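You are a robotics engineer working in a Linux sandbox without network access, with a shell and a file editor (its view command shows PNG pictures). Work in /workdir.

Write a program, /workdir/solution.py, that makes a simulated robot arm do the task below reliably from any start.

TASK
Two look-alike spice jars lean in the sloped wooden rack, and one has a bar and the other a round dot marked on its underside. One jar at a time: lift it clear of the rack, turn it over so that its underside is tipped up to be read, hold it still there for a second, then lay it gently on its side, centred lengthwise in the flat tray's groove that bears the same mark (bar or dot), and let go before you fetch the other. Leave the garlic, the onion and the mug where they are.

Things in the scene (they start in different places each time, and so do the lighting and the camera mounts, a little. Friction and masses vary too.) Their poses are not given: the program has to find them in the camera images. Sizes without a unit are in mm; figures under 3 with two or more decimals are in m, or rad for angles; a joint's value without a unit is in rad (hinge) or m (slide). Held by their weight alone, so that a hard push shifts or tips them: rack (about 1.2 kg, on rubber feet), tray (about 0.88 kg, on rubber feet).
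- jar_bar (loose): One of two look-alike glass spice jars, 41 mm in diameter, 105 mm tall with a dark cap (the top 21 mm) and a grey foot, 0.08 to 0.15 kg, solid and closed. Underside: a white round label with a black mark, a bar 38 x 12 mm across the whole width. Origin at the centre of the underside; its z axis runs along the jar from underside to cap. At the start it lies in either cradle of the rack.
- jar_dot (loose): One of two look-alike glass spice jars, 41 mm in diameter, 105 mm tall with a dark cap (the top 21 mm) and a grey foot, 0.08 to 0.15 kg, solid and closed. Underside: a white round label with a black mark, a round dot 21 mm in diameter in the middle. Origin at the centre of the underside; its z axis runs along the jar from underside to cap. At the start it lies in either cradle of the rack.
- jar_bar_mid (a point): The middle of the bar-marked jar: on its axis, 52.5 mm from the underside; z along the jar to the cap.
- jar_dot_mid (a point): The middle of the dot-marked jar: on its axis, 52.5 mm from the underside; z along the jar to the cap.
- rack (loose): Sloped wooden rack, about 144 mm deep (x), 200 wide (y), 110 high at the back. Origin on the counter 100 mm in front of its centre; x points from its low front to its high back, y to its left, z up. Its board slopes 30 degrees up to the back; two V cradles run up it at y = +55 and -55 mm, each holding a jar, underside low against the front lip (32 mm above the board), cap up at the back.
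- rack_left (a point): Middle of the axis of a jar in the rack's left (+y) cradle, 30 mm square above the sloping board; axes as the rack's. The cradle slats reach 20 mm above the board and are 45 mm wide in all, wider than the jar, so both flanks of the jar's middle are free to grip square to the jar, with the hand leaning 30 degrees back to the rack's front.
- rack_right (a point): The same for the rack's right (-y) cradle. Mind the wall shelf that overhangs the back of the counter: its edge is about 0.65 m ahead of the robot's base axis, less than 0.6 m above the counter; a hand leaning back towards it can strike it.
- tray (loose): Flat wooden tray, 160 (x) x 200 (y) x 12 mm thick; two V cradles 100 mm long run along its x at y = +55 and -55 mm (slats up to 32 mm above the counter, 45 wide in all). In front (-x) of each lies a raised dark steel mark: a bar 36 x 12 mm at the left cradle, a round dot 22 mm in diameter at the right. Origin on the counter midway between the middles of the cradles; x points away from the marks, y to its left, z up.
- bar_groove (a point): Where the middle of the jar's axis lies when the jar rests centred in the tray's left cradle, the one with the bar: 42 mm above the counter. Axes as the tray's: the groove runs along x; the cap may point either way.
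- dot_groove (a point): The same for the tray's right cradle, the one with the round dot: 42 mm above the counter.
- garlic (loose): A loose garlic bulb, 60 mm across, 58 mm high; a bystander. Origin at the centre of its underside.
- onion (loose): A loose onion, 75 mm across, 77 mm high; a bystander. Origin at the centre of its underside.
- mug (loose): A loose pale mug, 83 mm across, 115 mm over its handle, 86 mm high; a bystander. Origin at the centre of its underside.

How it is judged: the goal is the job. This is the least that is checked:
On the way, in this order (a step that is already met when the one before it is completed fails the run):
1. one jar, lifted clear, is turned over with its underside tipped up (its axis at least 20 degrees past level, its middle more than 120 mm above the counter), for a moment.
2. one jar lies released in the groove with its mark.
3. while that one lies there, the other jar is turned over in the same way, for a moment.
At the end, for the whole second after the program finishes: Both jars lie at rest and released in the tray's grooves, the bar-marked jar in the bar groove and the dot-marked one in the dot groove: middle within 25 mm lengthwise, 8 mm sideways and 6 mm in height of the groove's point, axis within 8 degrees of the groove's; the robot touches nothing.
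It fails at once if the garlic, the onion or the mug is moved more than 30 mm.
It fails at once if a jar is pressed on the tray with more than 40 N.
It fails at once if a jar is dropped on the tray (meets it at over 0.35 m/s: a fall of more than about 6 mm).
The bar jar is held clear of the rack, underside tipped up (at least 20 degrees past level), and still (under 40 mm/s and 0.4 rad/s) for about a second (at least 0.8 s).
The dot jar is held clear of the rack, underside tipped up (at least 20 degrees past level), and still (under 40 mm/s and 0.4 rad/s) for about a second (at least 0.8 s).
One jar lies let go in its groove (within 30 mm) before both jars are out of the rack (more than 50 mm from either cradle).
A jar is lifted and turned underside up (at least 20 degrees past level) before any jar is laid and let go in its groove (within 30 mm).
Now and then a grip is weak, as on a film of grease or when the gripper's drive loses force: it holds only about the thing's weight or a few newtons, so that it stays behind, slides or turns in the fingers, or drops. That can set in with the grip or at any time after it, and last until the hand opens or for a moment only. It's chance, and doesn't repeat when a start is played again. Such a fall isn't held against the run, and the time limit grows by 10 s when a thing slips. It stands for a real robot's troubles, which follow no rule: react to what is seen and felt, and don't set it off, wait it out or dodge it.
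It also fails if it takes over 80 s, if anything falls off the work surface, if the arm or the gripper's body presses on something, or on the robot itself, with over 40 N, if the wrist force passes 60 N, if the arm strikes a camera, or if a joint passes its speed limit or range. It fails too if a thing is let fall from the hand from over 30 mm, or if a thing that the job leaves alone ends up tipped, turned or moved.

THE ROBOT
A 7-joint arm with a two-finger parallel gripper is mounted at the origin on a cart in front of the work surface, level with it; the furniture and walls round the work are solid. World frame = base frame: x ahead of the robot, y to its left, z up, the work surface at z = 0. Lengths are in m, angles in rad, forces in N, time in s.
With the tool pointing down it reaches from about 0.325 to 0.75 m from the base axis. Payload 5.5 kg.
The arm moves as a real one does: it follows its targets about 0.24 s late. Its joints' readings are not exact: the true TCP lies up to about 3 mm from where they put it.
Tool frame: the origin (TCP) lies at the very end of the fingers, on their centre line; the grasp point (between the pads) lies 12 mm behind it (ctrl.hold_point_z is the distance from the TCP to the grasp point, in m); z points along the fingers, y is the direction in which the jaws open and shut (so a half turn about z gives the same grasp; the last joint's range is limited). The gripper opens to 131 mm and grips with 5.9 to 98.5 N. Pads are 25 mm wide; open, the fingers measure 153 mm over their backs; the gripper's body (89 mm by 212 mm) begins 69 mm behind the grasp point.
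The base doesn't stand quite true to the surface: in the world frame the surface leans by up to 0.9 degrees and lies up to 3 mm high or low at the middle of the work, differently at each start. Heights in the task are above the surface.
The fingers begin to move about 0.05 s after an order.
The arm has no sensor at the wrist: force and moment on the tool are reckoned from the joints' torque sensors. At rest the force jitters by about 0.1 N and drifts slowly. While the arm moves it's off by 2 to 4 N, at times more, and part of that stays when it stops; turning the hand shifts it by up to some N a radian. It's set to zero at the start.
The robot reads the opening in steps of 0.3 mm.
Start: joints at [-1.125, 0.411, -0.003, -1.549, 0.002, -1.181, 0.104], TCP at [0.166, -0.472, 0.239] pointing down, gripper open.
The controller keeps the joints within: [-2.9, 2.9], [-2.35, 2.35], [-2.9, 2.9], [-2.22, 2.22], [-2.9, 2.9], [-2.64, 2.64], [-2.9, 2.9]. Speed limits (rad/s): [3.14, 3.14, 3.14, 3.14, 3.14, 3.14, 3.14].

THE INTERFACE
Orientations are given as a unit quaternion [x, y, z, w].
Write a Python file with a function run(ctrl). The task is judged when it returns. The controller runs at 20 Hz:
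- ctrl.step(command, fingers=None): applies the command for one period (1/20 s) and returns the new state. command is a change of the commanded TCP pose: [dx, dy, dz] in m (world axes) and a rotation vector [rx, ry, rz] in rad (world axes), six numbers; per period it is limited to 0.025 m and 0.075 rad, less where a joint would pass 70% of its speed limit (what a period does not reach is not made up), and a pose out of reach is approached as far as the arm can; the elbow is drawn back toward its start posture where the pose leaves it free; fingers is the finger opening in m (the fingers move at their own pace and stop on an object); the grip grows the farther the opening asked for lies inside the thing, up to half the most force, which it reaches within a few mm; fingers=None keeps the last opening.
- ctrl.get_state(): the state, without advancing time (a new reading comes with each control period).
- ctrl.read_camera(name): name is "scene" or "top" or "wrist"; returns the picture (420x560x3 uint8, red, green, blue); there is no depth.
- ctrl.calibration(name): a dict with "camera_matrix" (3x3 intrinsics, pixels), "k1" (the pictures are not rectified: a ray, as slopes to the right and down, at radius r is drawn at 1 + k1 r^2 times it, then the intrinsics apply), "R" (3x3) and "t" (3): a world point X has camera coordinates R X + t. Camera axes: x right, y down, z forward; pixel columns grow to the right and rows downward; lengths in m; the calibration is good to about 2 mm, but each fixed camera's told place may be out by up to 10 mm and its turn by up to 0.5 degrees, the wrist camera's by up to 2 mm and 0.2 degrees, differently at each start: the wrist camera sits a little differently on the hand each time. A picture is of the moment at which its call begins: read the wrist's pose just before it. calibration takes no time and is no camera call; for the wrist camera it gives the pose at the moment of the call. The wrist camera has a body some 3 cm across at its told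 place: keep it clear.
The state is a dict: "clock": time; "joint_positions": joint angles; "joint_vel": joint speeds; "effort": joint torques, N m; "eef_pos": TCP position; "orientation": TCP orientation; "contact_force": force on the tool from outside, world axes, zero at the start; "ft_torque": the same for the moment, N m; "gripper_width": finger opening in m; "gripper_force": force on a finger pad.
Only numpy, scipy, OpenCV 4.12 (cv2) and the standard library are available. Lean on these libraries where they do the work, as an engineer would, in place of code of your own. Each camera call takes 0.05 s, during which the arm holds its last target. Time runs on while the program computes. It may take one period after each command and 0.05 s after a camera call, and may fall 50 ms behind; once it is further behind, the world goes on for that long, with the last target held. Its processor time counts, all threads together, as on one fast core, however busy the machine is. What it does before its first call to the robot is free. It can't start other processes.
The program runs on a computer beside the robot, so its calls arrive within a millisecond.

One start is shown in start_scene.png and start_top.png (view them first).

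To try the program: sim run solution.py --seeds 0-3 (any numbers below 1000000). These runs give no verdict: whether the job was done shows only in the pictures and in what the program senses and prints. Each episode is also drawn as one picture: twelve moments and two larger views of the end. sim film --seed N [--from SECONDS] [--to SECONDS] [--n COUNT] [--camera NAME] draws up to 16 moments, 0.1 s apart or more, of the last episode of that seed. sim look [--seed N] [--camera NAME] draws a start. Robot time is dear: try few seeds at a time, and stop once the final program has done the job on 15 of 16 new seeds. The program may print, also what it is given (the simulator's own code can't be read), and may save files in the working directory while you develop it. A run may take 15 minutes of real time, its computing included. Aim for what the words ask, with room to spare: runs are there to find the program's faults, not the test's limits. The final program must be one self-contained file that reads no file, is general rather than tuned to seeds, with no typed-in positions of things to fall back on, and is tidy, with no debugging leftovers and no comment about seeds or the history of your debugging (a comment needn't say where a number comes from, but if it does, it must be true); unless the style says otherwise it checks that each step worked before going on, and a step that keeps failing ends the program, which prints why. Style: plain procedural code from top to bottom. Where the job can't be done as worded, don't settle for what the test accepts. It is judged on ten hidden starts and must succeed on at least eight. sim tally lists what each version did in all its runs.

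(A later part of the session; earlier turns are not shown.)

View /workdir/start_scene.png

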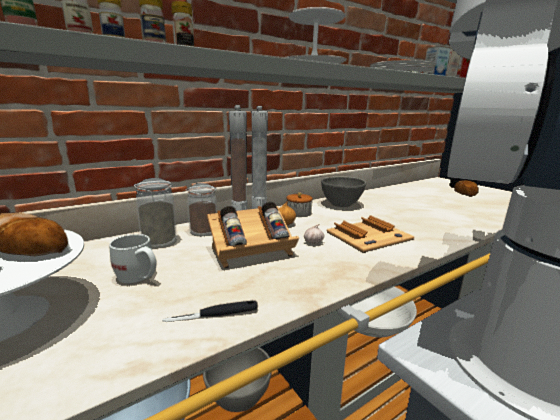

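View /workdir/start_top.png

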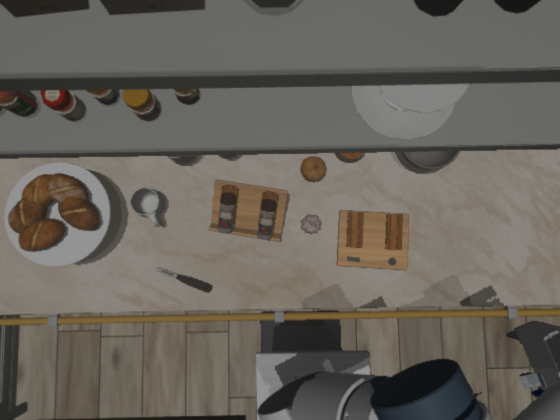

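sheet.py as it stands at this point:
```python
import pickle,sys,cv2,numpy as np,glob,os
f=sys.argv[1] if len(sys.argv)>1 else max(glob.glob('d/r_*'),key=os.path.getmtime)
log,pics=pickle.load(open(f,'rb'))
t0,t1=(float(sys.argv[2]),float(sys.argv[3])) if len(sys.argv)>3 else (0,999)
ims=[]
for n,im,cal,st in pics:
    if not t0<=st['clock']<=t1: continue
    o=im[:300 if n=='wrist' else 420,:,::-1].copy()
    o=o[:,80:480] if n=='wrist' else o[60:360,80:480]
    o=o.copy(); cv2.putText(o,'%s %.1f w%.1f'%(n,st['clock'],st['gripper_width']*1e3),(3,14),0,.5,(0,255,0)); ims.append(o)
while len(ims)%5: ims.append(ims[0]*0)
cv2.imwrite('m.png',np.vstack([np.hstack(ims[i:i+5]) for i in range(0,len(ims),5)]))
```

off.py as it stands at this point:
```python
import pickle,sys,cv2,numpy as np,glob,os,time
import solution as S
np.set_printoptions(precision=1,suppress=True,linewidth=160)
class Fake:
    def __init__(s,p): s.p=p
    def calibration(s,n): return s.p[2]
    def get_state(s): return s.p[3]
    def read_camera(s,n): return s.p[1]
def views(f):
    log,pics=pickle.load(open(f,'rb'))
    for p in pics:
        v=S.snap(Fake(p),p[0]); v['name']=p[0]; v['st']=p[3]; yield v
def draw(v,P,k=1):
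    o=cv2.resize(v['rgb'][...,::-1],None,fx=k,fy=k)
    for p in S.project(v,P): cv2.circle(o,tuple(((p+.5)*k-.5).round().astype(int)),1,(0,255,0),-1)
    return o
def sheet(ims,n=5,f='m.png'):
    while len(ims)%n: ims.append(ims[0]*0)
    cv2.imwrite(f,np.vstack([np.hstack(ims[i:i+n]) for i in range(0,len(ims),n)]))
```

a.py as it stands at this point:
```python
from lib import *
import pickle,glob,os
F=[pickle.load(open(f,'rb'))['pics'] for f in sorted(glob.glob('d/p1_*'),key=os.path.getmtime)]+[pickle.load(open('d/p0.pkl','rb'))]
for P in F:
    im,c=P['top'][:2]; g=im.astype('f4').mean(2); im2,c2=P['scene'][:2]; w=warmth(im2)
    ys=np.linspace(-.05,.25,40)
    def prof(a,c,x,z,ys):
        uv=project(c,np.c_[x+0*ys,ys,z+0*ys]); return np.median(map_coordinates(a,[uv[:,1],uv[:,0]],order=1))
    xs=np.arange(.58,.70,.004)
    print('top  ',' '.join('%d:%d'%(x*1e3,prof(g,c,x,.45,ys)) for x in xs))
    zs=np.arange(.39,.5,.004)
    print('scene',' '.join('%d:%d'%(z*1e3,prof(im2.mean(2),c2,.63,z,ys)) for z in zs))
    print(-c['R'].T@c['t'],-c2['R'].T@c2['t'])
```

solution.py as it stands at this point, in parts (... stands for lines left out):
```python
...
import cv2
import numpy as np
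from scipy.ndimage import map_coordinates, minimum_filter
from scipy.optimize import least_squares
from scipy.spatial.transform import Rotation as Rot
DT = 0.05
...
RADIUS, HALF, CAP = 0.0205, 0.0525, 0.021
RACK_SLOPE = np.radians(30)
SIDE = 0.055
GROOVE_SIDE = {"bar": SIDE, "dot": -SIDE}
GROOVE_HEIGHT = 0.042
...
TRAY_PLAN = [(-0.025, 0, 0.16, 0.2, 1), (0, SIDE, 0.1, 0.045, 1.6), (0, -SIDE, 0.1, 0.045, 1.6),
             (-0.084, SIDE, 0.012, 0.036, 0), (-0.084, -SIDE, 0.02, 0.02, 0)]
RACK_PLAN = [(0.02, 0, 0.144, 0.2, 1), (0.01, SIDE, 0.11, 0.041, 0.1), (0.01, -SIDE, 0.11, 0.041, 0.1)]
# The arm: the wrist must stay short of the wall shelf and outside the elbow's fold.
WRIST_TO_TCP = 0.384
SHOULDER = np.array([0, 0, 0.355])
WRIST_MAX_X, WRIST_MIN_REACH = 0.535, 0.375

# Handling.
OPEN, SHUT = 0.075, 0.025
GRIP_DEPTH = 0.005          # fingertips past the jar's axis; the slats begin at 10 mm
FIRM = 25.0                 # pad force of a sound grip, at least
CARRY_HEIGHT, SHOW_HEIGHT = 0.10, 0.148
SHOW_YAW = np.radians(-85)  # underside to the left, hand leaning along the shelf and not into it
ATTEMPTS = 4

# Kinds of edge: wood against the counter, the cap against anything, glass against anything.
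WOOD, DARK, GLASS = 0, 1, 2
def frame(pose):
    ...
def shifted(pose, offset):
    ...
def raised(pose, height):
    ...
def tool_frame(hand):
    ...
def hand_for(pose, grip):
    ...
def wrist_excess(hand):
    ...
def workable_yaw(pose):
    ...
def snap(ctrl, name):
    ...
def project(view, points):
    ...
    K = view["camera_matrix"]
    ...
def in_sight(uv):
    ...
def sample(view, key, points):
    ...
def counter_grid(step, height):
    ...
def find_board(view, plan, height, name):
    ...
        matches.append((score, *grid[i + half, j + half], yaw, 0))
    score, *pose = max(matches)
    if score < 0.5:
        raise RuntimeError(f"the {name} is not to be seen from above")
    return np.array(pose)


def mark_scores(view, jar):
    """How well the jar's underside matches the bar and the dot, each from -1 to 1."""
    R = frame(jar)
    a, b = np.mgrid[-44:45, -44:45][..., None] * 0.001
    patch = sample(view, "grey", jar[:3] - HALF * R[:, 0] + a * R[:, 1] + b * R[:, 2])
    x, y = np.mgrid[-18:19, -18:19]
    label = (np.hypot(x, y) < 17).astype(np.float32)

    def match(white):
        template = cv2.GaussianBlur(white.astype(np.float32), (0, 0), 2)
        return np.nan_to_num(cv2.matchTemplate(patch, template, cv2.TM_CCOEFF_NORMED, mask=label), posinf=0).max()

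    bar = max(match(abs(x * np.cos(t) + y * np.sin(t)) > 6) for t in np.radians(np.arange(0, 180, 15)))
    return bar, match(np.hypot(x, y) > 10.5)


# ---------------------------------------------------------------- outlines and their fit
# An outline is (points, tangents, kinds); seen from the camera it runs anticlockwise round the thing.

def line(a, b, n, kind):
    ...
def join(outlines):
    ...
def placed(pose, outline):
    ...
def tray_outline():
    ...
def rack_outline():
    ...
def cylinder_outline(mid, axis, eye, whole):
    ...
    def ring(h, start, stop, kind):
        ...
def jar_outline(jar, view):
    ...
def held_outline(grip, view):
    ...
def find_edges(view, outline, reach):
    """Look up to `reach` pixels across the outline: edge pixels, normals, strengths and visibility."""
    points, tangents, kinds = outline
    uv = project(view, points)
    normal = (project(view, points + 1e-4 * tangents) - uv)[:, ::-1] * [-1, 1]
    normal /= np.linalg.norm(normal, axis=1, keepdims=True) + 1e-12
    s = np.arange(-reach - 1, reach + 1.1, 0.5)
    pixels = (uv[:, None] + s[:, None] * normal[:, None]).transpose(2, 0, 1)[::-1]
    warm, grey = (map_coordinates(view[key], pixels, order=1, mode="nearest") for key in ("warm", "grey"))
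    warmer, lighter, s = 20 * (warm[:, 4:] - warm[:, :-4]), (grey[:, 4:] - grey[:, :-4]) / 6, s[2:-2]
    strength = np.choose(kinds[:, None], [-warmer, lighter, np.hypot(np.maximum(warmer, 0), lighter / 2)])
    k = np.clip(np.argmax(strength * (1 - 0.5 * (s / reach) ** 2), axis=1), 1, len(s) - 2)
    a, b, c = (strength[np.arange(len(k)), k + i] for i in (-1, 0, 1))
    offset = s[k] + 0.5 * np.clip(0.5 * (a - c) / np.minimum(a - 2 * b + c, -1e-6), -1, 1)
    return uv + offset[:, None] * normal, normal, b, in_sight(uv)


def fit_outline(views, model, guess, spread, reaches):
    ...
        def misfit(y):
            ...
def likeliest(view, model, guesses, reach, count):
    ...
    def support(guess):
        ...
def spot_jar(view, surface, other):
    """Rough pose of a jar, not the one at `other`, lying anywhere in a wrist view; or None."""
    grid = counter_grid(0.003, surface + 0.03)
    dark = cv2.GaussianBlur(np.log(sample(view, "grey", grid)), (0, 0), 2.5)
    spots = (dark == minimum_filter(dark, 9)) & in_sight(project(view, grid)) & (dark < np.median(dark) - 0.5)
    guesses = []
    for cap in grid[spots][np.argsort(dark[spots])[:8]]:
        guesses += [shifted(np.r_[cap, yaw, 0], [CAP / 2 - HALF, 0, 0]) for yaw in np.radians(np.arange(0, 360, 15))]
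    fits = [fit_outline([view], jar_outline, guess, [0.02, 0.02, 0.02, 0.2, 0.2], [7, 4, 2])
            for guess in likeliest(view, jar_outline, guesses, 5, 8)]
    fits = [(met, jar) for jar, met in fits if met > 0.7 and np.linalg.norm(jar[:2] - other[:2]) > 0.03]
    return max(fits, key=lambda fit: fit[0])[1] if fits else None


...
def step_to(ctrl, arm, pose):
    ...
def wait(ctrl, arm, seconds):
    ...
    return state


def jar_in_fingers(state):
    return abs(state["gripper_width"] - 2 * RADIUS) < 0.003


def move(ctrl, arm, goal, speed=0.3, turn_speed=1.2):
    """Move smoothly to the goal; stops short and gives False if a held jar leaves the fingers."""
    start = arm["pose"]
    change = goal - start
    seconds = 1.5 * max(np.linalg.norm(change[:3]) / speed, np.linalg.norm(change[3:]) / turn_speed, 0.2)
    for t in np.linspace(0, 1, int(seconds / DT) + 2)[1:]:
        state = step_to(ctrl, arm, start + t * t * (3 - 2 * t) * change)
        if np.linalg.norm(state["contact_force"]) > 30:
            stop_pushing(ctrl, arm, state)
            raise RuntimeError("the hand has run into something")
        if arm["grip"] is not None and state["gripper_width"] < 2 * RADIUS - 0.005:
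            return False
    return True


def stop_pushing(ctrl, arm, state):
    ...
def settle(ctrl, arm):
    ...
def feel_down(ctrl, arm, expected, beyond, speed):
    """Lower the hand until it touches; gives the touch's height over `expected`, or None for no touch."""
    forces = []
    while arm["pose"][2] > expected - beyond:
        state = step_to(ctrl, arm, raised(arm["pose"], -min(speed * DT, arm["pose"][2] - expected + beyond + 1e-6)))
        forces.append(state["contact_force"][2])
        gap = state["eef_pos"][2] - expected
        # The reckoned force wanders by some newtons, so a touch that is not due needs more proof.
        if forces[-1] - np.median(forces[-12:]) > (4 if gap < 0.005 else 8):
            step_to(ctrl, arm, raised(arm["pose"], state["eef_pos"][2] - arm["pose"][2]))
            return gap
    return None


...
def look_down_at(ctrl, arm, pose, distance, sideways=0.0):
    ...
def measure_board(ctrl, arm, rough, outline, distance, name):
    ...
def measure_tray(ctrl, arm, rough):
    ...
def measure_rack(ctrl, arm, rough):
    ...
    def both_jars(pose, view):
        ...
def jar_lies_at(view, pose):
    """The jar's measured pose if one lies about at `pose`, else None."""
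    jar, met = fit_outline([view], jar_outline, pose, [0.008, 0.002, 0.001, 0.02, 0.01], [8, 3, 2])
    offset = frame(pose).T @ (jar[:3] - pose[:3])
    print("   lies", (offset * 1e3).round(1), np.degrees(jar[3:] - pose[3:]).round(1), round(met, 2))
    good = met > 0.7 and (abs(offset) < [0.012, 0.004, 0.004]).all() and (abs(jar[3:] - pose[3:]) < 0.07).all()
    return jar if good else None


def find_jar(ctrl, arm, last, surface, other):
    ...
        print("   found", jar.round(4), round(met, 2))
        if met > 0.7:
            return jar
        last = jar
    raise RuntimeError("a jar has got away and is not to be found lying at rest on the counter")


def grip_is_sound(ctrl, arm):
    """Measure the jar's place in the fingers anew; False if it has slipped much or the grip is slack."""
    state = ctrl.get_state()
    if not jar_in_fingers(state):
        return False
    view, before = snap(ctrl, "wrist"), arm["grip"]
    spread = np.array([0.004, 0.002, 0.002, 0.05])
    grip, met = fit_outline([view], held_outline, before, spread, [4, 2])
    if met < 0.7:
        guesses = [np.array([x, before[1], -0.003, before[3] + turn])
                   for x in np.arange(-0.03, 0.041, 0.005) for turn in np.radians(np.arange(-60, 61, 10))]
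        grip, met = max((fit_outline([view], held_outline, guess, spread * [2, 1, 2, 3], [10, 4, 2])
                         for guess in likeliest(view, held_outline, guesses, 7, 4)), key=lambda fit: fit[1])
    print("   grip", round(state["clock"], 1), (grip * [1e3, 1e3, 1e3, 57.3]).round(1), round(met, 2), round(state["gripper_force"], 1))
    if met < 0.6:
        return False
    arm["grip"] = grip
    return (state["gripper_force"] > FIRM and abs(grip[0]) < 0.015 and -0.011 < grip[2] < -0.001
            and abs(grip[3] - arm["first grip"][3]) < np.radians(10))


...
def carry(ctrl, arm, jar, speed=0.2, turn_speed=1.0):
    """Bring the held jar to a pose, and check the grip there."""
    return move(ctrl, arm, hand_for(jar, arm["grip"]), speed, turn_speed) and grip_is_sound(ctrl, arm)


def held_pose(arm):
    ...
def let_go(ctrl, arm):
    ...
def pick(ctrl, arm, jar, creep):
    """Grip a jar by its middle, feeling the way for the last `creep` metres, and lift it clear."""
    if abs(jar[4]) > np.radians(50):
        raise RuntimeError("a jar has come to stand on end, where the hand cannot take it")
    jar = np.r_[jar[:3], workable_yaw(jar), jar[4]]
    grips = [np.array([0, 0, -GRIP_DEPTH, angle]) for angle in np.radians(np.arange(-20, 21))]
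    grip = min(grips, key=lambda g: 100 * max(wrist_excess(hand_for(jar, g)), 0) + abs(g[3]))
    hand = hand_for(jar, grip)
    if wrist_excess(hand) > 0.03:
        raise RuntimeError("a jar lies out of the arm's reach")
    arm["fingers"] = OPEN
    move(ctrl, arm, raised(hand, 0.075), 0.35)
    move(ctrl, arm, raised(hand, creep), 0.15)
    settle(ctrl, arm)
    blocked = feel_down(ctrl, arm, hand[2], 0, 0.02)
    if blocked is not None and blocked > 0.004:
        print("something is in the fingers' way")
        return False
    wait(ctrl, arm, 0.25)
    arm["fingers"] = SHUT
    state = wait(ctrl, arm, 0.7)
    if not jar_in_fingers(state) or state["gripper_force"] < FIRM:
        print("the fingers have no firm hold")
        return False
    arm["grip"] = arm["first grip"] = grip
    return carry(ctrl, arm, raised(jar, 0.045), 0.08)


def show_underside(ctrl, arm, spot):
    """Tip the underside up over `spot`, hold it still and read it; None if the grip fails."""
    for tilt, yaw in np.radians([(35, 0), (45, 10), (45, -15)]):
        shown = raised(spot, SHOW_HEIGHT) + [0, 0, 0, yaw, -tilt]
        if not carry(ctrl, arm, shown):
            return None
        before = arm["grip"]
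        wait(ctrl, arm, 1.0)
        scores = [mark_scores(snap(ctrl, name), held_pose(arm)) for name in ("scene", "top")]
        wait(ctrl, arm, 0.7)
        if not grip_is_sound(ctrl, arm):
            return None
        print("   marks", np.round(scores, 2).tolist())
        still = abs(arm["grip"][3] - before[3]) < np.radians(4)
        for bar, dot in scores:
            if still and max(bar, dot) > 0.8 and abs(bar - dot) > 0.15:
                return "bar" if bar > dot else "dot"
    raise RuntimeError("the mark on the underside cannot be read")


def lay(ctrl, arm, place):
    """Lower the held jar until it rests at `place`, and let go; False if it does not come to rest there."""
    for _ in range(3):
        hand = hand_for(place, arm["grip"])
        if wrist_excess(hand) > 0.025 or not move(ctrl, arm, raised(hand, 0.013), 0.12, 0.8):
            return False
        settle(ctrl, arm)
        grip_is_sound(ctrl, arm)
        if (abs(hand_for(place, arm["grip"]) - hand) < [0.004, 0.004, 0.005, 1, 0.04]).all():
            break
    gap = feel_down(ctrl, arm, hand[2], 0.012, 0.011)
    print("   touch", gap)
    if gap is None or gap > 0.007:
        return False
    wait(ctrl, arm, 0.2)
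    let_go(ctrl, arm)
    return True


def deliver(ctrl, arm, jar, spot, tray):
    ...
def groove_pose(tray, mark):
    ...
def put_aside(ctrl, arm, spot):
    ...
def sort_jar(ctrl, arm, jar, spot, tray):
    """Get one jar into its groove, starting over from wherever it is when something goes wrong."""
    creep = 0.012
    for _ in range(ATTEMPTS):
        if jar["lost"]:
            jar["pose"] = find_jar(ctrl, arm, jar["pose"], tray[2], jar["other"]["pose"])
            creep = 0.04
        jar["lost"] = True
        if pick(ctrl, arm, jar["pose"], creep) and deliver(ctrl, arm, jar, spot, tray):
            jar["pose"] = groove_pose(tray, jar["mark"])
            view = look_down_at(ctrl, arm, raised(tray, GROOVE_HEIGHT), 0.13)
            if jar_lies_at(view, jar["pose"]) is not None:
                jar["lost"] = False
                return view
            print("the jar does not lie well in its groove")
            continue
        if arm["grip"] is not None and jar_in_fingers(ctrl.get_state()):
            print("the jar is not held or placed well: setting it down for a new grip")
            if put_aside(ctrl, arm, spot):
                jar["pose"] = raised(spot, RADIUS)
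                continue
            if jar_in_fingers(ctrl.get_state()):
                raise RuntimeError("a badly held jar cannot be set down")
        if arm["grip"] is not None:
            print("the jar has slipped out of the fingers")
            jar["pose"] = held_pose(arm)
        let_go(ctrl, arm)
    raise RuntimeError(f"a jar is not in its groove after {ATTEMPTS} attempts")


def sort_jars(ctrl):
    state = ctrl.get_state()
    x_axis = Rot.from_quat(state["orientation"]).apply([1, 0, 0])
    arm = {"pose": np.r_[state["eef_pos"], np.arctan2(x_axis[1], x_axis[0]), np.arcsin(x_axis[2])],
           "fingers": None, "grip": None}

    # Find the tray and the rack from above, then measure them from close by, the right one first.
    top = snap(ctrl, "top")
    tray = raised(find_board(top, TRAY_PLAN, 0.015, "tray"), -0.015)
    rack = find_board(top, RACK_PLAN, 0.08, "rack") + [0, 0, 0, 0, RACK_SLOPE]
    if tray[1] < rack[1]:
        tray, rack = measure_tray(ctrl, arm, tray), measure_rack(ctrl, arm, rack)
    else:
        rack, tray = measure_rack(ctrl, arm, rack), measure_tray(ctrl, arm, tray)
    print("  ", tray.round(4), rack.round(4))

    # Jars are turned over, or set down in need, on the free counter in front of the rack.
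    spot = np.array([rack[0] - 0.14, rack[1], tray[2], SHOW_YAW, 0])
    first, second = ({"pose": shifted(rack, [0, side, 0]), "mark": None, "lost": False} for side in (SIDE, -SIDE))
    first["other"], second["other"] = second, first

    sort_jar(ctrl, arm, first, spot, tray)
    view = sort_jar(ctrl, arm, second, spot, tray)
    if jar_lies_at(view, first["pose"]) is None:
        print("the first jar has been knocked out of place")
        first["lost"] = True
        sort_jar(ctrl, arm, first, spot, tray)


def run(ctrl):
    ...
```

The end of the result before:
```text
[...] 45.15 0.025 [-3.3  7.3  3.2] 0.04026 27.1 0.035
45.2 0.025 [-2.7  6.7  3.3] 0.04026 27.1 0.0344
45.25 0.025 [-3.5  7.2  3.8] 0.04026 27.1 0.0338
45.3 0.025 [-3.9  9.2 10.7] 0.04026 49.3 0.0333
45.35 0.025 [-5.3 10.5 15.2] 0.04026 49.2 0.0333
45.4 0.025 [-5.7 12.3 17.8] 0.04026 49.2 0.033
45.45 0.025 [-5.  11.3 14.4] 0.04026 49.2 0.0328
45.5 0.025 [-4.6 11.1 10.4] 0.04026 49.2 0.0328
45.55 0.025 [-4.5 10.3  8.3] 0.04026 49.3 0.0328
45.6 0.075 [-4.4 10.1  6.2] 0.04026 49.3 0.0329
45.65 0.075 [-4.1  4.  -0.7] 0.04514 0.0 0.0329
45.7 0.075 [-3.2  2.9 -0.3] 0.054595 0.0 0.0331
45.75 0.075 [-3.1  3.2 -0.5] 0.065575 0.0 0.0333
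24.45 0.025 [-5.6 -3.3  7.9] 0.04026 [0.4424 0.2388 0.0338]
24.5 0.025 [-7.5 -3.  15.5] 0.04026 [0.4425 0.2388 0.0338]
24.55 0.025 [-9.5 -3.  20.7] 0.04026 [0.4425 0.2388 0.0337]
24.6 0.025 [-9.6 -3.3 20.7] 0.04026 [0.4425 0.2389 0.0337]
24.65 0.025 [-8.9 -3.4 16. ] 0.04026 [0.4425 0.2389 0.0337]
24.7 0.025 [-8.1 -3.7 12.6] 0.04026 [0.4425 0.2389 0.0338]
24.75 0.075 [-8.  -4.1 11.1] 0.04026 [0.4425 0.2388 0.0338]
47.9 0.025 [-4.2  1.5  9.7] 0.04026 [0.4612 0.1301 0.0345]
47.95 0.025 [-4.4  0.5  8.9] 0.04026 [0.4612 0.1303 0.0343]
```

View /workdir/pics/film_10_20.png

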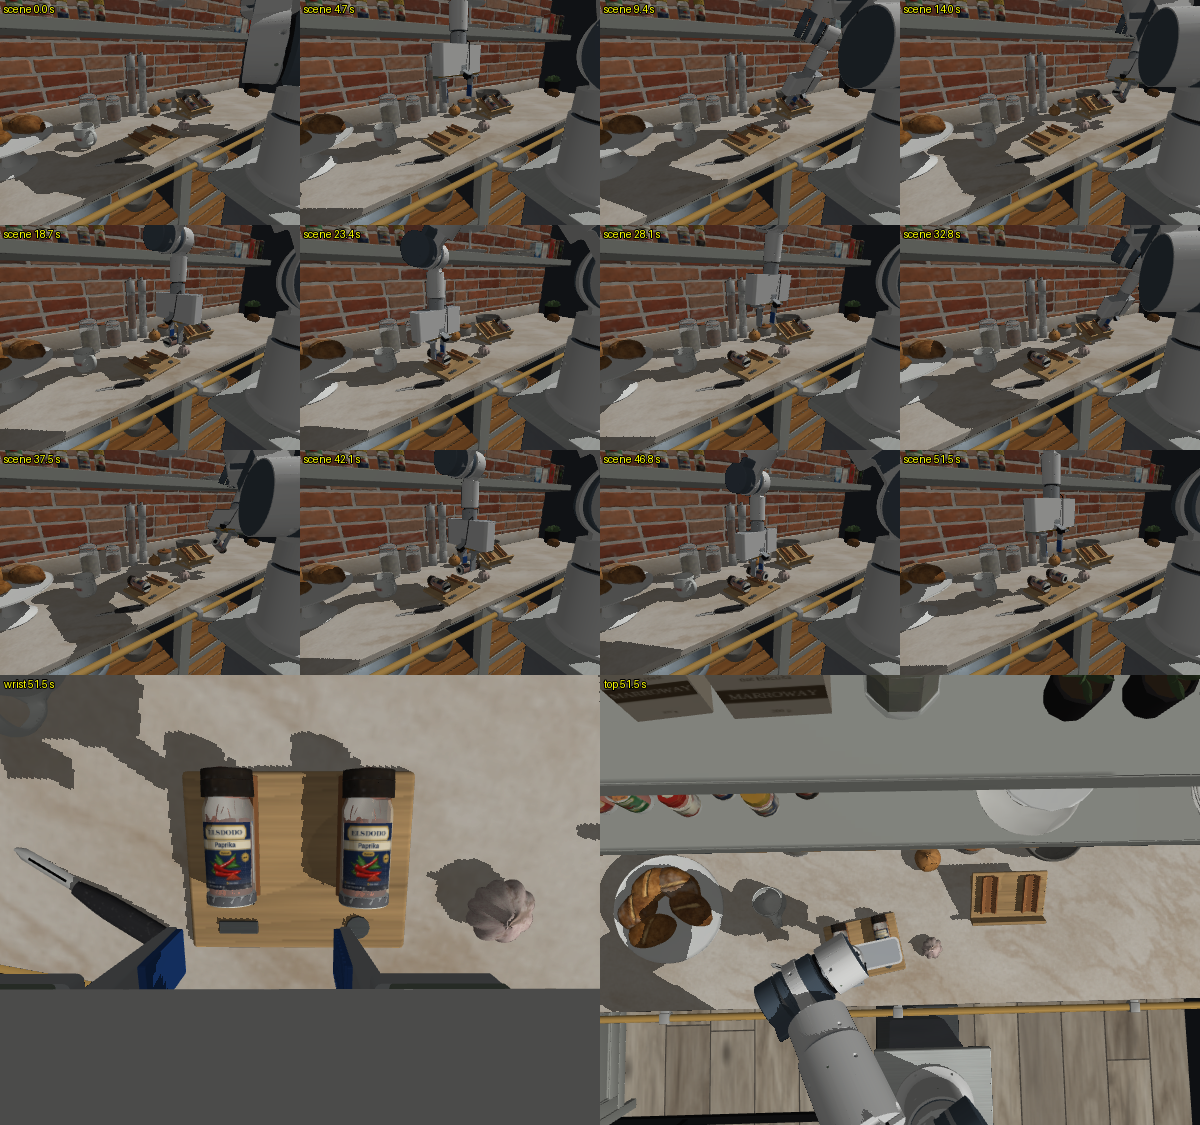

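```bash
cd /workdir; python3 - <<'E'
s=open('solution.py').read()
def rep(a,b):
    global s
    assert s.count(a)==1,a
    s=s.replace(a,b)
rep("GRIP_DEPTH = 0.005          # fingertips past the jar's axis; the slats begin at 10 mm","GRIP_DEPTH = 0.0065         # fingertips past the jar's axis; the slats begin at 10 mm")
rep("FIRM = 25.0                 # pad force of a sound grip, at least","FIRM = 40.0                 # least pad force of a firm grip; the full force is 49 N")
rep('''def mark_scores(view, jar):
    """How well the jar's underside matches the bar and the dot, each from -1 to 1."""''','''def read_mark(view, jar):
    """The mark, "bar" or "dot", that a fixed camera sees on the jar's underside; None if it is unclear."""''')
rep("mask=label), posinf=0).max()","mask=label), posinf=0)")
rep('''    bar = max(match(abs(x * np.cos(t) + y * np.sin(t)) > 6) for t in np.radians(np.arange(0, 180, 15)))
    return bar, match(np.hypot(x, y) > 10.5)
''','''    bar = np.max([match(abs(x * np.cos(t) + y * np.sin(t)) > 6) for t in np.radians(np.arange(0, 180, 15))], axis=0)
    dot = match(np.hypot(x, y) > 10.5)
    best = np.argmax(np.maximum(bar, dot))
    bar, dot = bar.flat[best], dot.flat[best]
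    print("   mark", round(float(bar), 2), round(float(dot), 2))
    if max(bar, dot) < 0.9 or abs(bar - dot) < 0.15:
        return None
    return "bar" if bar > dot else "dot"
''')
rep('''scores = [mark_scores(snap(ctrl, name), held_pose(arm)) for name in ("scene", "top")]''','''marks = {read_mark(snap(ctrl, name), held_pose(arm)) for name in ("scene", "top")} - {None}''')
rep('''        if not grip_is_sound(ctrl, arm):
            return None
        print("   marks", np.round(scores, 2).tolist())
        still = abs(arm["grip"][3] - before[3]) < np.radians(4)
        for bar, dot in scores:
            if still and max(bar, dot) > 0.8 and abs(bar - dot) > 0.15:
                return "bar" if bar > dot else "dot"
''','''        if not jar_sits_well(ctrl, arm):
            return None
        if len(marks) == 1 and abs(arm["grip"][3] - before[3]) < np.radians(4):
            return marks.pop()
''')
rep("        if not carry(ctrl, arm, shown):","        if not (grip_is_firm(ctrl) and carry(ctrl, arm, shown)):")
s=s.replace("grip_is_sound","jar_sits_well")
rep("False if it has slipped much or the grip is slack.","False if it has slipped much.")
rep('''    return (state["gripper_force"] > FIRM and abs(grip[0]) < 0.015 and -0.011 < grip[2] < -0.001
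            and abs(grip[3] - arm["first grip"][3]) < np.radians(10))''','''    return abs(grip[0]) < 0.015 and -0.013 < grip[2] < -0.0015 and abs(grip[3] - arm["first grip"][3]) < 0.17''')
rep('''def move(ctrl''','''def grip_is_firm(ctrl):
    state = ctrl.get_state()
    return jar_in_fingers(state) and state["gripper_force"] > FIRM


def move(ctrl''')
rep('''    arm["fingers"] = SHUT
    state = wait(ctrl, arm, 0.7)
    if not jar_in_fingers(state) or state["gripper_force"] < FIRM:
        print("the fingers have no firm hold")
        return False
    arm["grip"] = arm["first grip"] = grip
    return carry(ctrl, arm, raised(jar, 0.045), 0.08)
''','''    for _ in range(2):
        arm["fingers"] = SHUT
        wait(ctrl, arm, 0.65)
        if grip_is_firm(ctrl):
            arm["grip"] = arm["first grip"] = grip
            return carry(ctrl, arm, raised(jar, 0.045), 0.08)
        print("the fingers have no firm hold")
        arm["fingers"] = OPEN
        wait(ctrl, arm, 0.5)
    return False
''')
rep("    return uv + offset[:, None] * normal,","    offset += 0.4 * (kinds == DARK)  # the bright surroundings bleed into the dark cap\n    return uv + offset[:, None] * normal,")
rep("feel_down(ctrl, arm, hand[2], 0.012, 0.011)","feel_down(ctrl, arm, hand[2], 0.012, 0.008)")
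rep("feel_down(ctrl, arm, hand[2], 0, 0.02)","feel_down(ctrl, arm, hand[2], 0, 0.016)")
rep("creep = 0.012","creep = 0.008"); rep("creep = 0.04","creep = 0.032")
rep('''state["eef_pos"][2] - arm["pose"][2]))
            return gap''','''state["eef_pos"][2] + 0.0005 - arm["pose"][2]))
            return gap''')
rep("np.median(forces[-12:])","np.median(forces[-16:])")
rep("rack[0] - 0.14, rack[1],","rack[0] - 0.14, 0.85 * rack[1],")
rep("(abs(jar[3:] - pose[3:]) < 0.07)","(abs(jar[3:] - pose[3:]) < 0.1)")
rep('''    guesses = []
    for cap in grid[spots][np.argsort(dark[spots])[:8]]:
        guesses += [shifted(np.r_[cap, yaw, 0], [CAP / 2 - HALF, 0, 0]) for yaw in np.radians(np.arange(0, 360, 15))]
''','''    caps = []
    for low in grid[spots][np.argsort(dark[spots])[:8]]:
        high = low + (view["eye"] - low) * 0.07 / (view["eye"][2] - low[2])
        caps += [np.r_[low, yaw, 0] for yaw in np.radians(np.arange(0, 360, 15))]
        caps += [np.r_[high, yaw, RACK_SLOPE] for yaw in np.radians(np.arange(-45, 46, 15))]
    guesses = [shifted(cap, [CAP / 2 - HALF, 0, 0]) for cap in caps]
''')
open('solution.py','w').write(s)
E
cat > dev_t.py <<'E'
import pickle,time,traceback,numpy as np
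S={}
exec(compile(open('/workdir/solution.py').read(),'solution.py','exec'),S)
class Rec:
    def __init__(s,c): s.c=c; s.log=[]; s.pics=[]; s.win=[]; s.n=0; s.weak=False
    def fix(s,st):
        if s.weak and st['gripper_force']>30: st=dict(st,gripper_force=27.)
        return st
    def get_state(s): return s.fix(s.c.get_state())
    def calibration(s,n): return s.c.calibration(n)
    def read_camera(s,n):
        st=s.c.get_state(); cal=s.c.calibration(n); im=s.c.read_camera(n); s.pics.append((n,im,cal,st)); return im
    def step(s,cmd,fingers=None):
        t=s.c.get_state()['clock']
        if fingers is not None and fingers>.06: s.weak=False
        for a,b in s.win:
            if a<=t<b and fingers is not None and fingers<.04: fingers=.0425
        st=s.c.step(cmd,fingers); s.log.append((np.array(cmd),fingers,st)); return s.fix(st)
def run(ctrl):
    r=Rec(ctrl); carry=S['carry']
    def c2(c,arm,*a,**k):
        t=ctrl.get_state()['clock']
        for n,kind,d in INJ:
            if n==r.n:
                print('INJECT',n,kind,round(t,1))
                if kind=='drop': r.win.append((t+d,t+d+(.8 if d==0 else .25)))
                if kind=='weak': r.weak=True
        r.n+=1
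        return carry(c,arm,*a,**k)
    S['carry']=c2
    try: S['run'](r)
    except Exception: print(traceback.format_exc())
    f='d/r_%s.pkl'%TAG; pickle.dump((r.log,r.pics),open(f,'wb')); print(f)
E
cat > inj.sh <<'E'
#!/bin/bash
# tag seed INJ
(echo "TAG='$1'; INJ=$3"; cat dev_t.py) > dev_$1.py; sim run dev_$1.py --seeds $2 > d/$1.txt; rm dev_$1.py
E
chmod +x inj.sh
./inj.sh A 30 "[(0,'drop',0),(3,'drop',1.6)]"; ./inj.sh B 31 "[(4,'drop',0.9)]"; ./inj.sh C 32 "[(1,'weak',0)]"; cat d/[ABC].txt
```

```text
seed 30: ran (77.26 s, 0.71 s of it while the program computed)
  peaks (forces smoothed over 0.04 s; joint_speed as a share of its limit): {'wrist_N': 10.96, 'joint_speed': 0.61}
  printed:
       [ 0.4762 -0.167  -0.0041 -0.1593  0.0287] [0.5254 0.1855 0.078  0.0336 0.5389]
    INJECT 0 drop 9.5
       grip 10.3 [-13.3  -0.    1.2  -5.7] 0.73 0.0
    the jar has slipped out of the fingers
       found [0.5231 0.2403 0.0768 0.0378 0.5347] 0.99
       grip 22.1 [-0.6  0.2 -6.5 -0. ] 1.0 49.2
       grip 23.4 [-0.7  0.1 -6.2 -0.2] 1.0 49.2
    INJECT 3 drop 23.4
    the jar has slipped out of the fingers
       found [ 0.3789  0.1767  0.0158  5.2124 -0.0179] 0.93
       grip 38.9 [-0.4 -0.1 -5.1  1.4] 1.0 49.2
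       grip 39.3 [-0.4 -0.1 -4.7  1.5] 1.0 49.2
       grip 40.5 [-0.3 -0.  -5.2  1.3] 1.0 49.2
       mark 0.99 0.51
       mark 0.96 0.54
       grip 42.4 [-0.3 -0.1 -5.   1.3] 1.0 49.2
    the jar bears the bar
       grip 43.2 [-0.4 -0.1 -4.8  1.4] 1.0 49.2
       grip 44.9 [-0.4 -0.1 -4.6  1.5] 1.0 49.2
       grip 46.7 [-0.4 -0.2 -4.7  1.5] 1.0 49.2
       grip 48.9 [-0.3 -0.1 -5.2  1.5] 1.0 49.2
       touch 0.0007108167396671708
       lies [0.7 0.5 0.2] [ 0. -2.] 0.95
       grip 58.9 [-0.4  0.1 -6.2  2.3] 1.0 49.2
       grip 60.1 [-0.5  0.  -5.8  2.1] 1.0 49.2
       grip 62.7 [-0.3  0.1 -5.7  2.3] 1.0 49.2
       mark 0.58 0.99
       mark 0.67 0.96
       grip 64.5 [-0.3  0.1 -5.7  2.3] 1.0 49.2
    the jar bears the dot
       grip 65.4 [-0.4  0.1 -5.5  2.3] 1.0 49.3
       grip 67.7 [-0.5  0.  -5.4  2.4] 0.98 49.2
       grip 69.5 [-0.5  0.  -5.7  2.4] 1.0 49.2
       grip 71.7 [-0.3  0.1 -6.6  2.2] 1.0 49.3
       touch 0.0015067368103790432
       lies [ 0.5 -0.4 -0.1] [-0.1 -1.1] 1.0
       lies [0.5 0.5 0.1] [ 0.1 -2.3] 0.96
    both jars lie in their grooves
    d/r_A.pkl
seed 30 drawn, picture: /workdir/pics/film_11_30.png
1 run
seed 31: ran (34.64 s, 1.04 s of it while the program computed)
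  peaks (forces smoothed over 0.04 s; joint_speed as a share of its limit): {'wrist_N': 7.0, 'joint_speed': 0.42}
  printed:
       [ 0.4836  0.1599 -0.0038 -0.135   0.0111] [ 0.5482 -0.2166  0.08   -0.0168  0.5406]
       grip 10.4 [ 0.9  1.9 -8.5 -0.3] 0.9 49.2
       grip 11.6 [ 0.8  1.8 -8.3 -0.5] 1.0 49.3
       grip 14.1 [ 0.8  1.9 -7.8 -0.7] 1.0 49.3
       mark 0.57 0.99
       mark 0.62 0.97
       grip 15.9 [ 0.8  1.8 -7.7 -0.6] 1.0 49.2
    the jar bears the dot
       grip 16.8 [ 0.8  1.9 -8.2 -0.5] 1.0 49.3
    INJECT 4 drop 16.8
    the jar has slipped out of the fingers
       found [0.3324 0.1054 0.087  4.7806 0.2183] 0.15
    stopped: a jar has got away and is not to be found lying at rest on the counter
    d/r_B.pkl
seed 31 drawn, picture: /workdir/pics/film_12_31.png
1 run
seed 32: ran (67.0 s, 0.3 s of it while the program computed)
  peaks (forces smoothed over 0.04 s; joint_speed as a share of its limit): {'wrist_N': 33.3, 'joint_speed': 0.36}
  printed:
       [ 0.4461  0.1897 -0.0026  0.0614  0.0012] [ 0.5482 -0.1672  0.0827 -0.0778  0.5295]
       grip 11.1 [  0.7   0.5 -10.5  -0.9] 1.0 49.2
    INJECT 1 weak 11.1
       grip 12.2 [ 0.3 -0.  -8.2 -0.6] 1.0 27.0
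    the jar is not held or placed well: setting it down for a new grip
       grip 16.6 [ 0.3 -0.  -7.7 -0.5] 1.0 27.0
       touch 0.002265215204839466
       found [ 0.4099 -0.1426  0.0169  4.7923 -0.0083] 0.92
       grip 30.8 [-0.6 -0.4 -8.   0.4] 1.0 49.2
       grip 31.1 [-0.5 -0.4 -8.1  0.4] 1.0 49.2
       grip 32.1 [-0.4 -0.3 -8.2  0.3] 1.0 49.2
       mark 0.99 0.5
       mark 0.99 0.52
       grip 34.0 [-0.5 -0.4 -8.3  0.2] 1.0 49.2
    the jar bears the bar
       grip 34.9 [-0.4 -0.3 -8.6  0.3] 1.0 49.2
       grip 37.2 [-0.4 -0.3 -8.7  0.2] 1.0 49.2
       grip 39.2 [-0.3 -0.2 -9.3  0.3] 1.0 49.2
       grip 40.4 [  0.1   0.  -10.    0.8] 0.98 49.2
       touch 0.0018583659946661002
       lies [0.9 0.3 1.3] [ 0.2 -0.1] 0.96
       grip 49.8 [  1.3   0.6 -10.3  -1. ] 0.96 49.2
       grip 51.1 [ 0.9 -0.  -7.8 -0.5] 1.0 49.2
       grip 53.5 [ 0.9 -0.  -6.9 -0.4] 1.0 49.2
       mark 0.58 0.99
       mark 0.6 0.98
       grip 55.4 [ 0.9 -0.  -6.7 -0.3] 1.0 49.2
    the jar bears the dot
       grip 56.2 [ 0.9 -0.1 -7.  -0.2] 1.0 49.2
       grip 58.0 [ 0.8 -0.1 -6.8 -0.2] 1.0 49.2
       grip 60.0 [ 0.9 -0.  -7.1 -0. ] 1.0 49.2
       grip 61.1 [ 1.8  0.2 -7.2  1.7] 0.94 49.2
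       touch 0.002203495837791905
       lies [ 0.8 -0.3 -0.3] [-0.2 -0.2] 1.0
       lies [1.  0.3 1.3] [ 0.1 -0. ] 0.94
    both jars lie in their grooves
    d/r_C.pkl
seed 32 drawn, picture: /workdir/pics/film_13_32.png
1 run
```

```bash
cd /workdir; python3 sheet.py d/r_B.pkl 15 40; python3 -c "
import pickle,numpy as np,cv2
log,p=pickle.load(open('d/r_C.pkl','rb'))
for c,g,s in log:
    if np.linalg.norm(s['contact_force'])>12: print(round(s['clock'],2),g,s['contact_force'].round(1),s['gripper_width'],s['eef_pos'].round(4))
"; cat > a.py <<'E'
from off import *
ims=[]
for f in 'AB':
    V=list(views(f'd/r_{f}.pkl')); P=pickle.load(open(f'd/r_{f}.pkl','rb'))[1]
    i=1 if f=='A' else 2; v=V[i]; v['rgb']=P[i][1]
    t=S.raised(S.find_board(V[0],S.TRAY_PLAN,.015,''),-.015); o=S.tray_outline()
    p,m=S.fit_outline([v],lambda p,_:S.placed(p,o),t,[0.02, 0.02, 0.01, 0.1, 0.003], [25, 10, 4, 2]); print(t*1e3,p*1e3,m)
    ims.append(draw(v,S.placed(p,o)[0],2)[:600,200:900])
sheet(ims,2,'m2.png')
E
python3 a.py; sim film --seed 31 --from 17.5 --to 22 --n 12 --camera scene
```

View /workdir/m.png

View /workdir/m2.png

```text
18.25 0.025 [-1.3  2.4 17.3] 0.04026 [ 0.4091 -0.1422  0.0118]
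18.3 0.025 [-2.4  3.9 24.3] 0.04026 [ 0.4091 -0.1423  0.0118]
18.35 0.025 [-2.3  4.4 27.6] 0.04026 [ 0.4091 -0.1423  0.0118]
18.4 0.025 [-2.3  5.2 29.1] 0.04026 [ 0.4091 -0.1423  0.0118]
18.45 0.025 [-2.5  5.8 31.7] 0.04026 [ 0.4091 -0.1423  0.0118]
18.5 0.075 [-2.5  6.3 34.3] 0.04026 [ 0.4091 -0.1423  0.0118]
42.15 0.025 [-2.5  2.2 13.1] 0.04026 [0.4437 0.2453 0.0318]
62.8 0.025 [-1.9  3.8 13.5] 0.04026 [0.4494 0.1357 0.0341]
62.85 0.025 [-2.3  3.8 13. ] 0.04026 [0.4494 0.1357 0.0341]
[ 472.  -172.     0.  -157.1    0. ] [ 476.2 -167.    -4.1 -159.3   28.7] 1.0
[ 496.   168.     0.  -104.7    0. ] [ 483.6  159.9   -3.8 -135.    11.1] 0.96
picture: /workdir/pics/part_2_31.png
```

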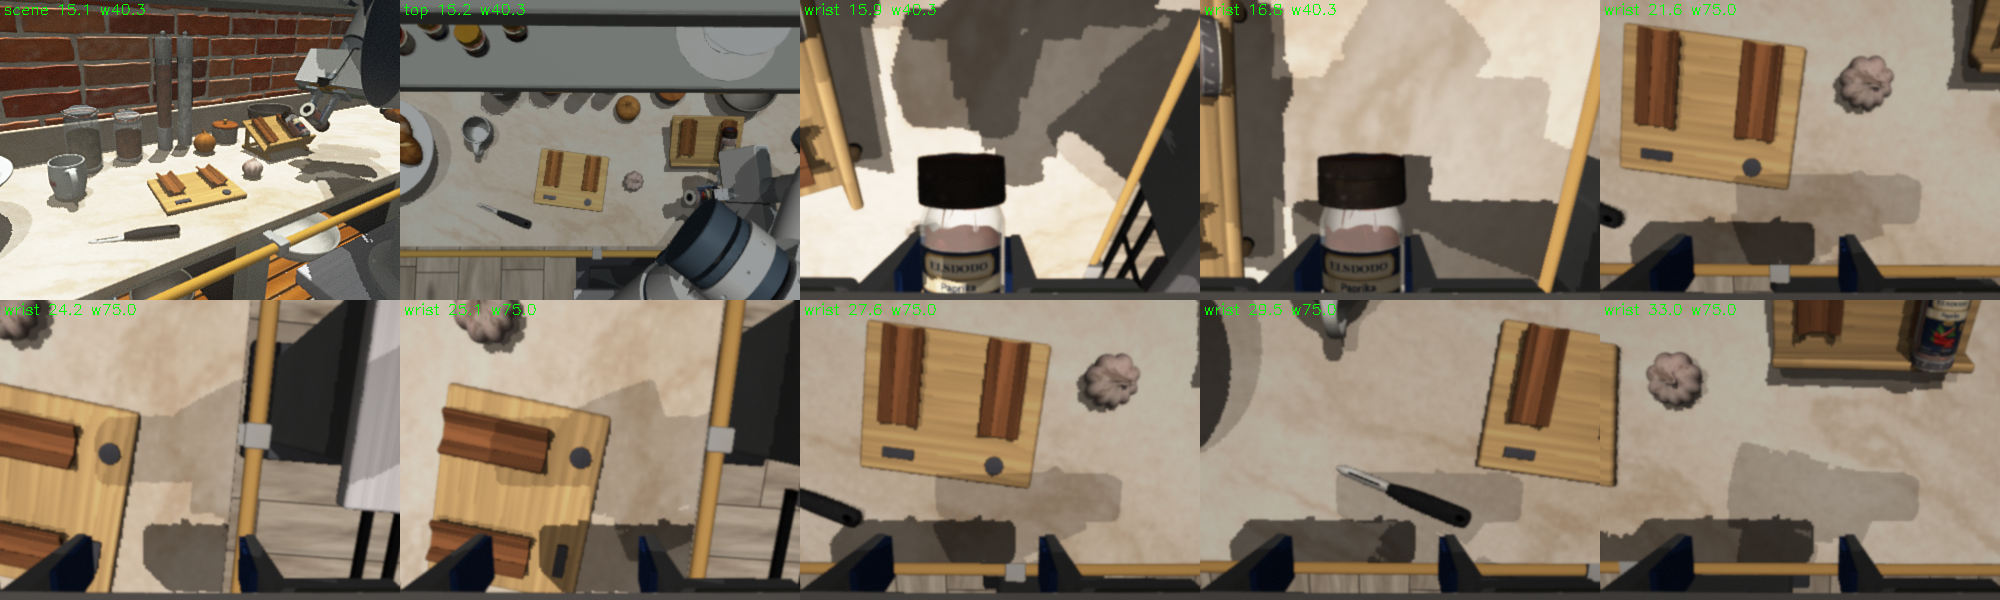

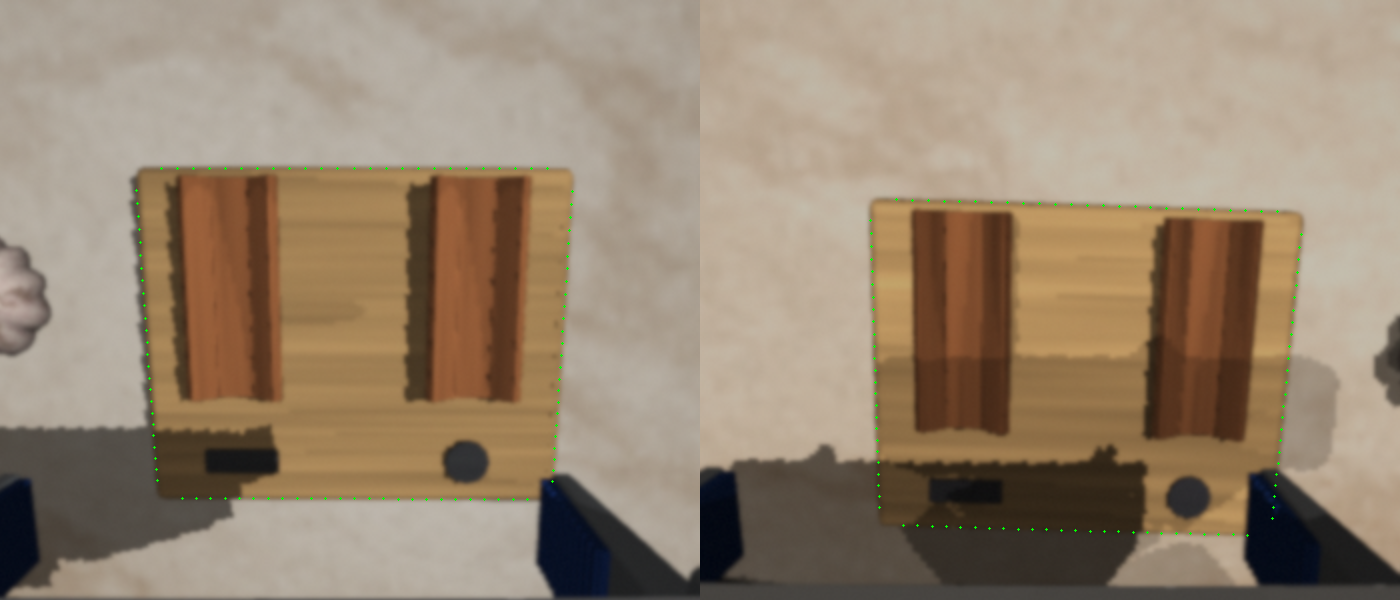

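```bash
cd /workdir; python3 -c "
import pickle,numpy as np,cv2
log,p=pickle.load(open('d/r_C.pkl','rb'))
z=0
for c,g,s in log:
    z+=c[2]
    if 15.8<s['clock']<18.9: print(round(s['clock'],2),g,s['contact_force'].round(1),round(z*1e3+239,1),(s['eef_pos']*1e3).round(1))
"
```

View /workdir/pics/part_2_31.png

```text
15.85 0.025 [ 0.3 -0.6 -1.3] 29.4 [ 408.6 -142.6   49.5]
15.9 0.025 [-0.2 -0.3 -0.7] 26.6 [ 408.5 -142.5   44.5]
15.95 0.025 [0.3 0.  0.2] 24.5 [ 408.5 -142.4   39.9]
16.0 0.025 [0.4 0.8 0.3] 23.1 [ 408.5 -142.3   35.8]
16.05 0.025 [-1.5 -0.7 -2. ] 22.7 [ 408.4 -142.3   32.2]
16.1 0.025 [-1.4 -2.4 -1.6] 22.7 [ 408.4 -142.1   29.2]
16.15 0.025 [-1.5 -1.1 -2.3] 22.7 [ 408.4 -141.9   26.8]
16.2 0.025 [-1.  -0.6 -1.5] 22.7 [ 408.4 -141.6   25.2]
16.25 0.025 [-0.2  0.1 -0.7] 22.7 [ 408.5 -141.2   24.1]
16.3 0.025 [-0.2  0.9 -0.1] 22.7 [ 408.7 -141.1   23.4]
16.35 0.025 [-0.4  1.2 -0.3] 22.7 [ 408.7 -141.4   23.1]
16.4 0.025 [-0.1  0.1 -0.6] 22.7 [ 408.7 -141.6   22.7]
16.45 0.025 [ 0.2  0.4 -0.3] 22.7 [ 408.5 -141.7   22.4]
16.5 0.025 [0.  0.5 0.3] 22.7 [ 408.3 -141.7   22. ]
16.55 0.025 [0.5 0.5 0.3] 22.7 [ 408.1 -141.7   21.7]
16.65 0.025 [0.9 0.6 0.4] 22.3 [ 407.6 -141.8   21.1]
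16.7 0.025 [ 0.3  0.4 -0.4] 21.9 [ 407.4 -141.8   20.8]
16.75 0.025 [-0.4  0.3  0. ] 21.5 [ 407.3 -141.8   20.6]
16.8 0.025 [ 0.5 -0.1 -0.1] 21.1 [ 407.2 -141.9   20.3]
16.85 0.025 [ 0.5 -0.4  0.3] 20.7 [ 407.2 -141.9   20. ]
16.9 0.025 [ 0.4 -0.1  0.3] 20.3 [ 407.3 -141.9   20. ]
16.95 0.025 [0.6 0.2 0. ] 19.9 [ 407.7 -141.9   20. ]
17.0 0.025 [ 0.  -0.1  0. ] 19.5 [ 407.9 -142.    20. ]
17.05 0.025 [ 0.4 -0.2 -0.2] 19.1 [ 408.1 -142.    19.8]
17.1 0.025 [ 0.7  0.1 -0.7] 18.7 [ 408.2 -142.    19.6]
17.15 0.025 [ 0.4 -0.2 -0.3] 18.3 [ 408.3 -142.    19.3]
17.2 0.025 [ 0.2 -0.8 -0.6] 17.9 [ 408.3 -142.    19. ]
17.25 0.025 [-0.8 -1.1 -0.6] 17.5 [ 408.4 -142.    18.7]
17.3 0.025 [-1.  -1.4 -1.2] 17.1 [ 408.5 -142.    18.4]
17.35 0.025 [-1.1 -1.8 -1. ] 16.7 [ 408.5 -142.    18.1]
17.4 0.025 [-0.8 -1.9 -0.5] 16.3 [ 408.6 -142.    17.8]
17.45 0.025 [-0.7 -1.5 -0.5] 15.9 [ 408.7 -142.    17.5]
17.5 0.025 [-0.7 -1.5 -0.6] 15.5 [ 408.8 -142.    17.2]
17.55 0.025 [-1.3 -1.6 -0.5] 15.1 [ 408.9 -142.    16.9]
17.6 0.025 [-1.4 -1.9 -0.5] 14.7 [ 409.  -142.1   16.7]
17.65 0.025 [-1.4 -1.9 -0.4] 14.3 [ 409.1 -142.1   16.4]
17.7 0.025 [-1.5 -2.  -0.5] 13.9 [ 409.2 -142.1   16.1]
17.75 0.025 [-1.9 -2.1 -0.7] 13.5 [ 409.3 -142.1   15.9]
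17.8 0.025 [-1.8 -1.2 -0.8] 13.1 [ 409.4 -142.1   15.6]
17.85 0.025 [-1.4 -1.2 -1.5] 12.7 [ 409.6 -142.1   15.3]
17.9 0.025 [-1.6 -1.2 -1.8] 12.3 [ 409.7 -142.1   15.1]
17.95 0.025 [-1.8 -0.9 -1.7] 11.9 [ 409.8 -142.1   14.9]
18.0 0.025 [-1.2 -0.9 -2. ] 11.5 [ 409.8 -142.2   14.4]
18.05 0.025 [-2.  -0.7 -1.8] 11.1 [ 409.6 -142.1   13.7]
18.1 0.025 [-0.6 -0.3 -1.3] 10.7 [ 409.2 -142.1   13. ]
18.15 0.025 [-0.2 -0.4  0.2] 10.3 [ 409.1 -142.1   12.3]
18.2 0.025 [ 0.  -0.   6.2] 9.9 [ 409.1 -142.2   11.9]
18.25 0.025 [-1.3  2.4 17.3] 12.5 [ 409.1 -142.2   11.8]
18.3 0.025 [-2.4  3.9 24.3] 12.5 [ 409.1 -142.3   11.8]
18.35 0.025 [-2.3  4.4 27.6] 12.5 [ 409.1 -142.3   11.8]
18.4 0.025 [-2.3  5.2 29.1] 12.5 [ 409.1 -142.3   11.8]
18.45 0.025 [-2.5  5.8 31.7] 12.5 [ 409.1 -142.3   11.8]
18.5 0.075 [-2.5  6.3 34.3] 12.5 [ 409.1 -142.3   11.8]
18.55 0.075 [-0.3 -0.9 -0.2] 12.5 [ 408.3 -142.1   10.5]
18.6 0.075 [-0.9 -0.3  0.1] 12.5 [ 407.  -141.8   10.1]
18.65 0.075 [ 1.  -0.   1.4] 12.5 [ 407.9 -142.1   10.6]
18.7 0.075 [-0.3 -0.7 -0.1] 12.5 [ 407.1 -141.9   10. ]
18.75 0.075 [-0.1 -1.1  0.9] 12.5 [ 407.  -141.9   10. ]
18.8 0.075 [ 0.5 -1.7  0.9] 12.5 [ 407.2 -142.    10.1]
18.85 0.075 [-0.1 -1.7  1. ] 12.5 [ 407.  -141.8   10.1]
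```

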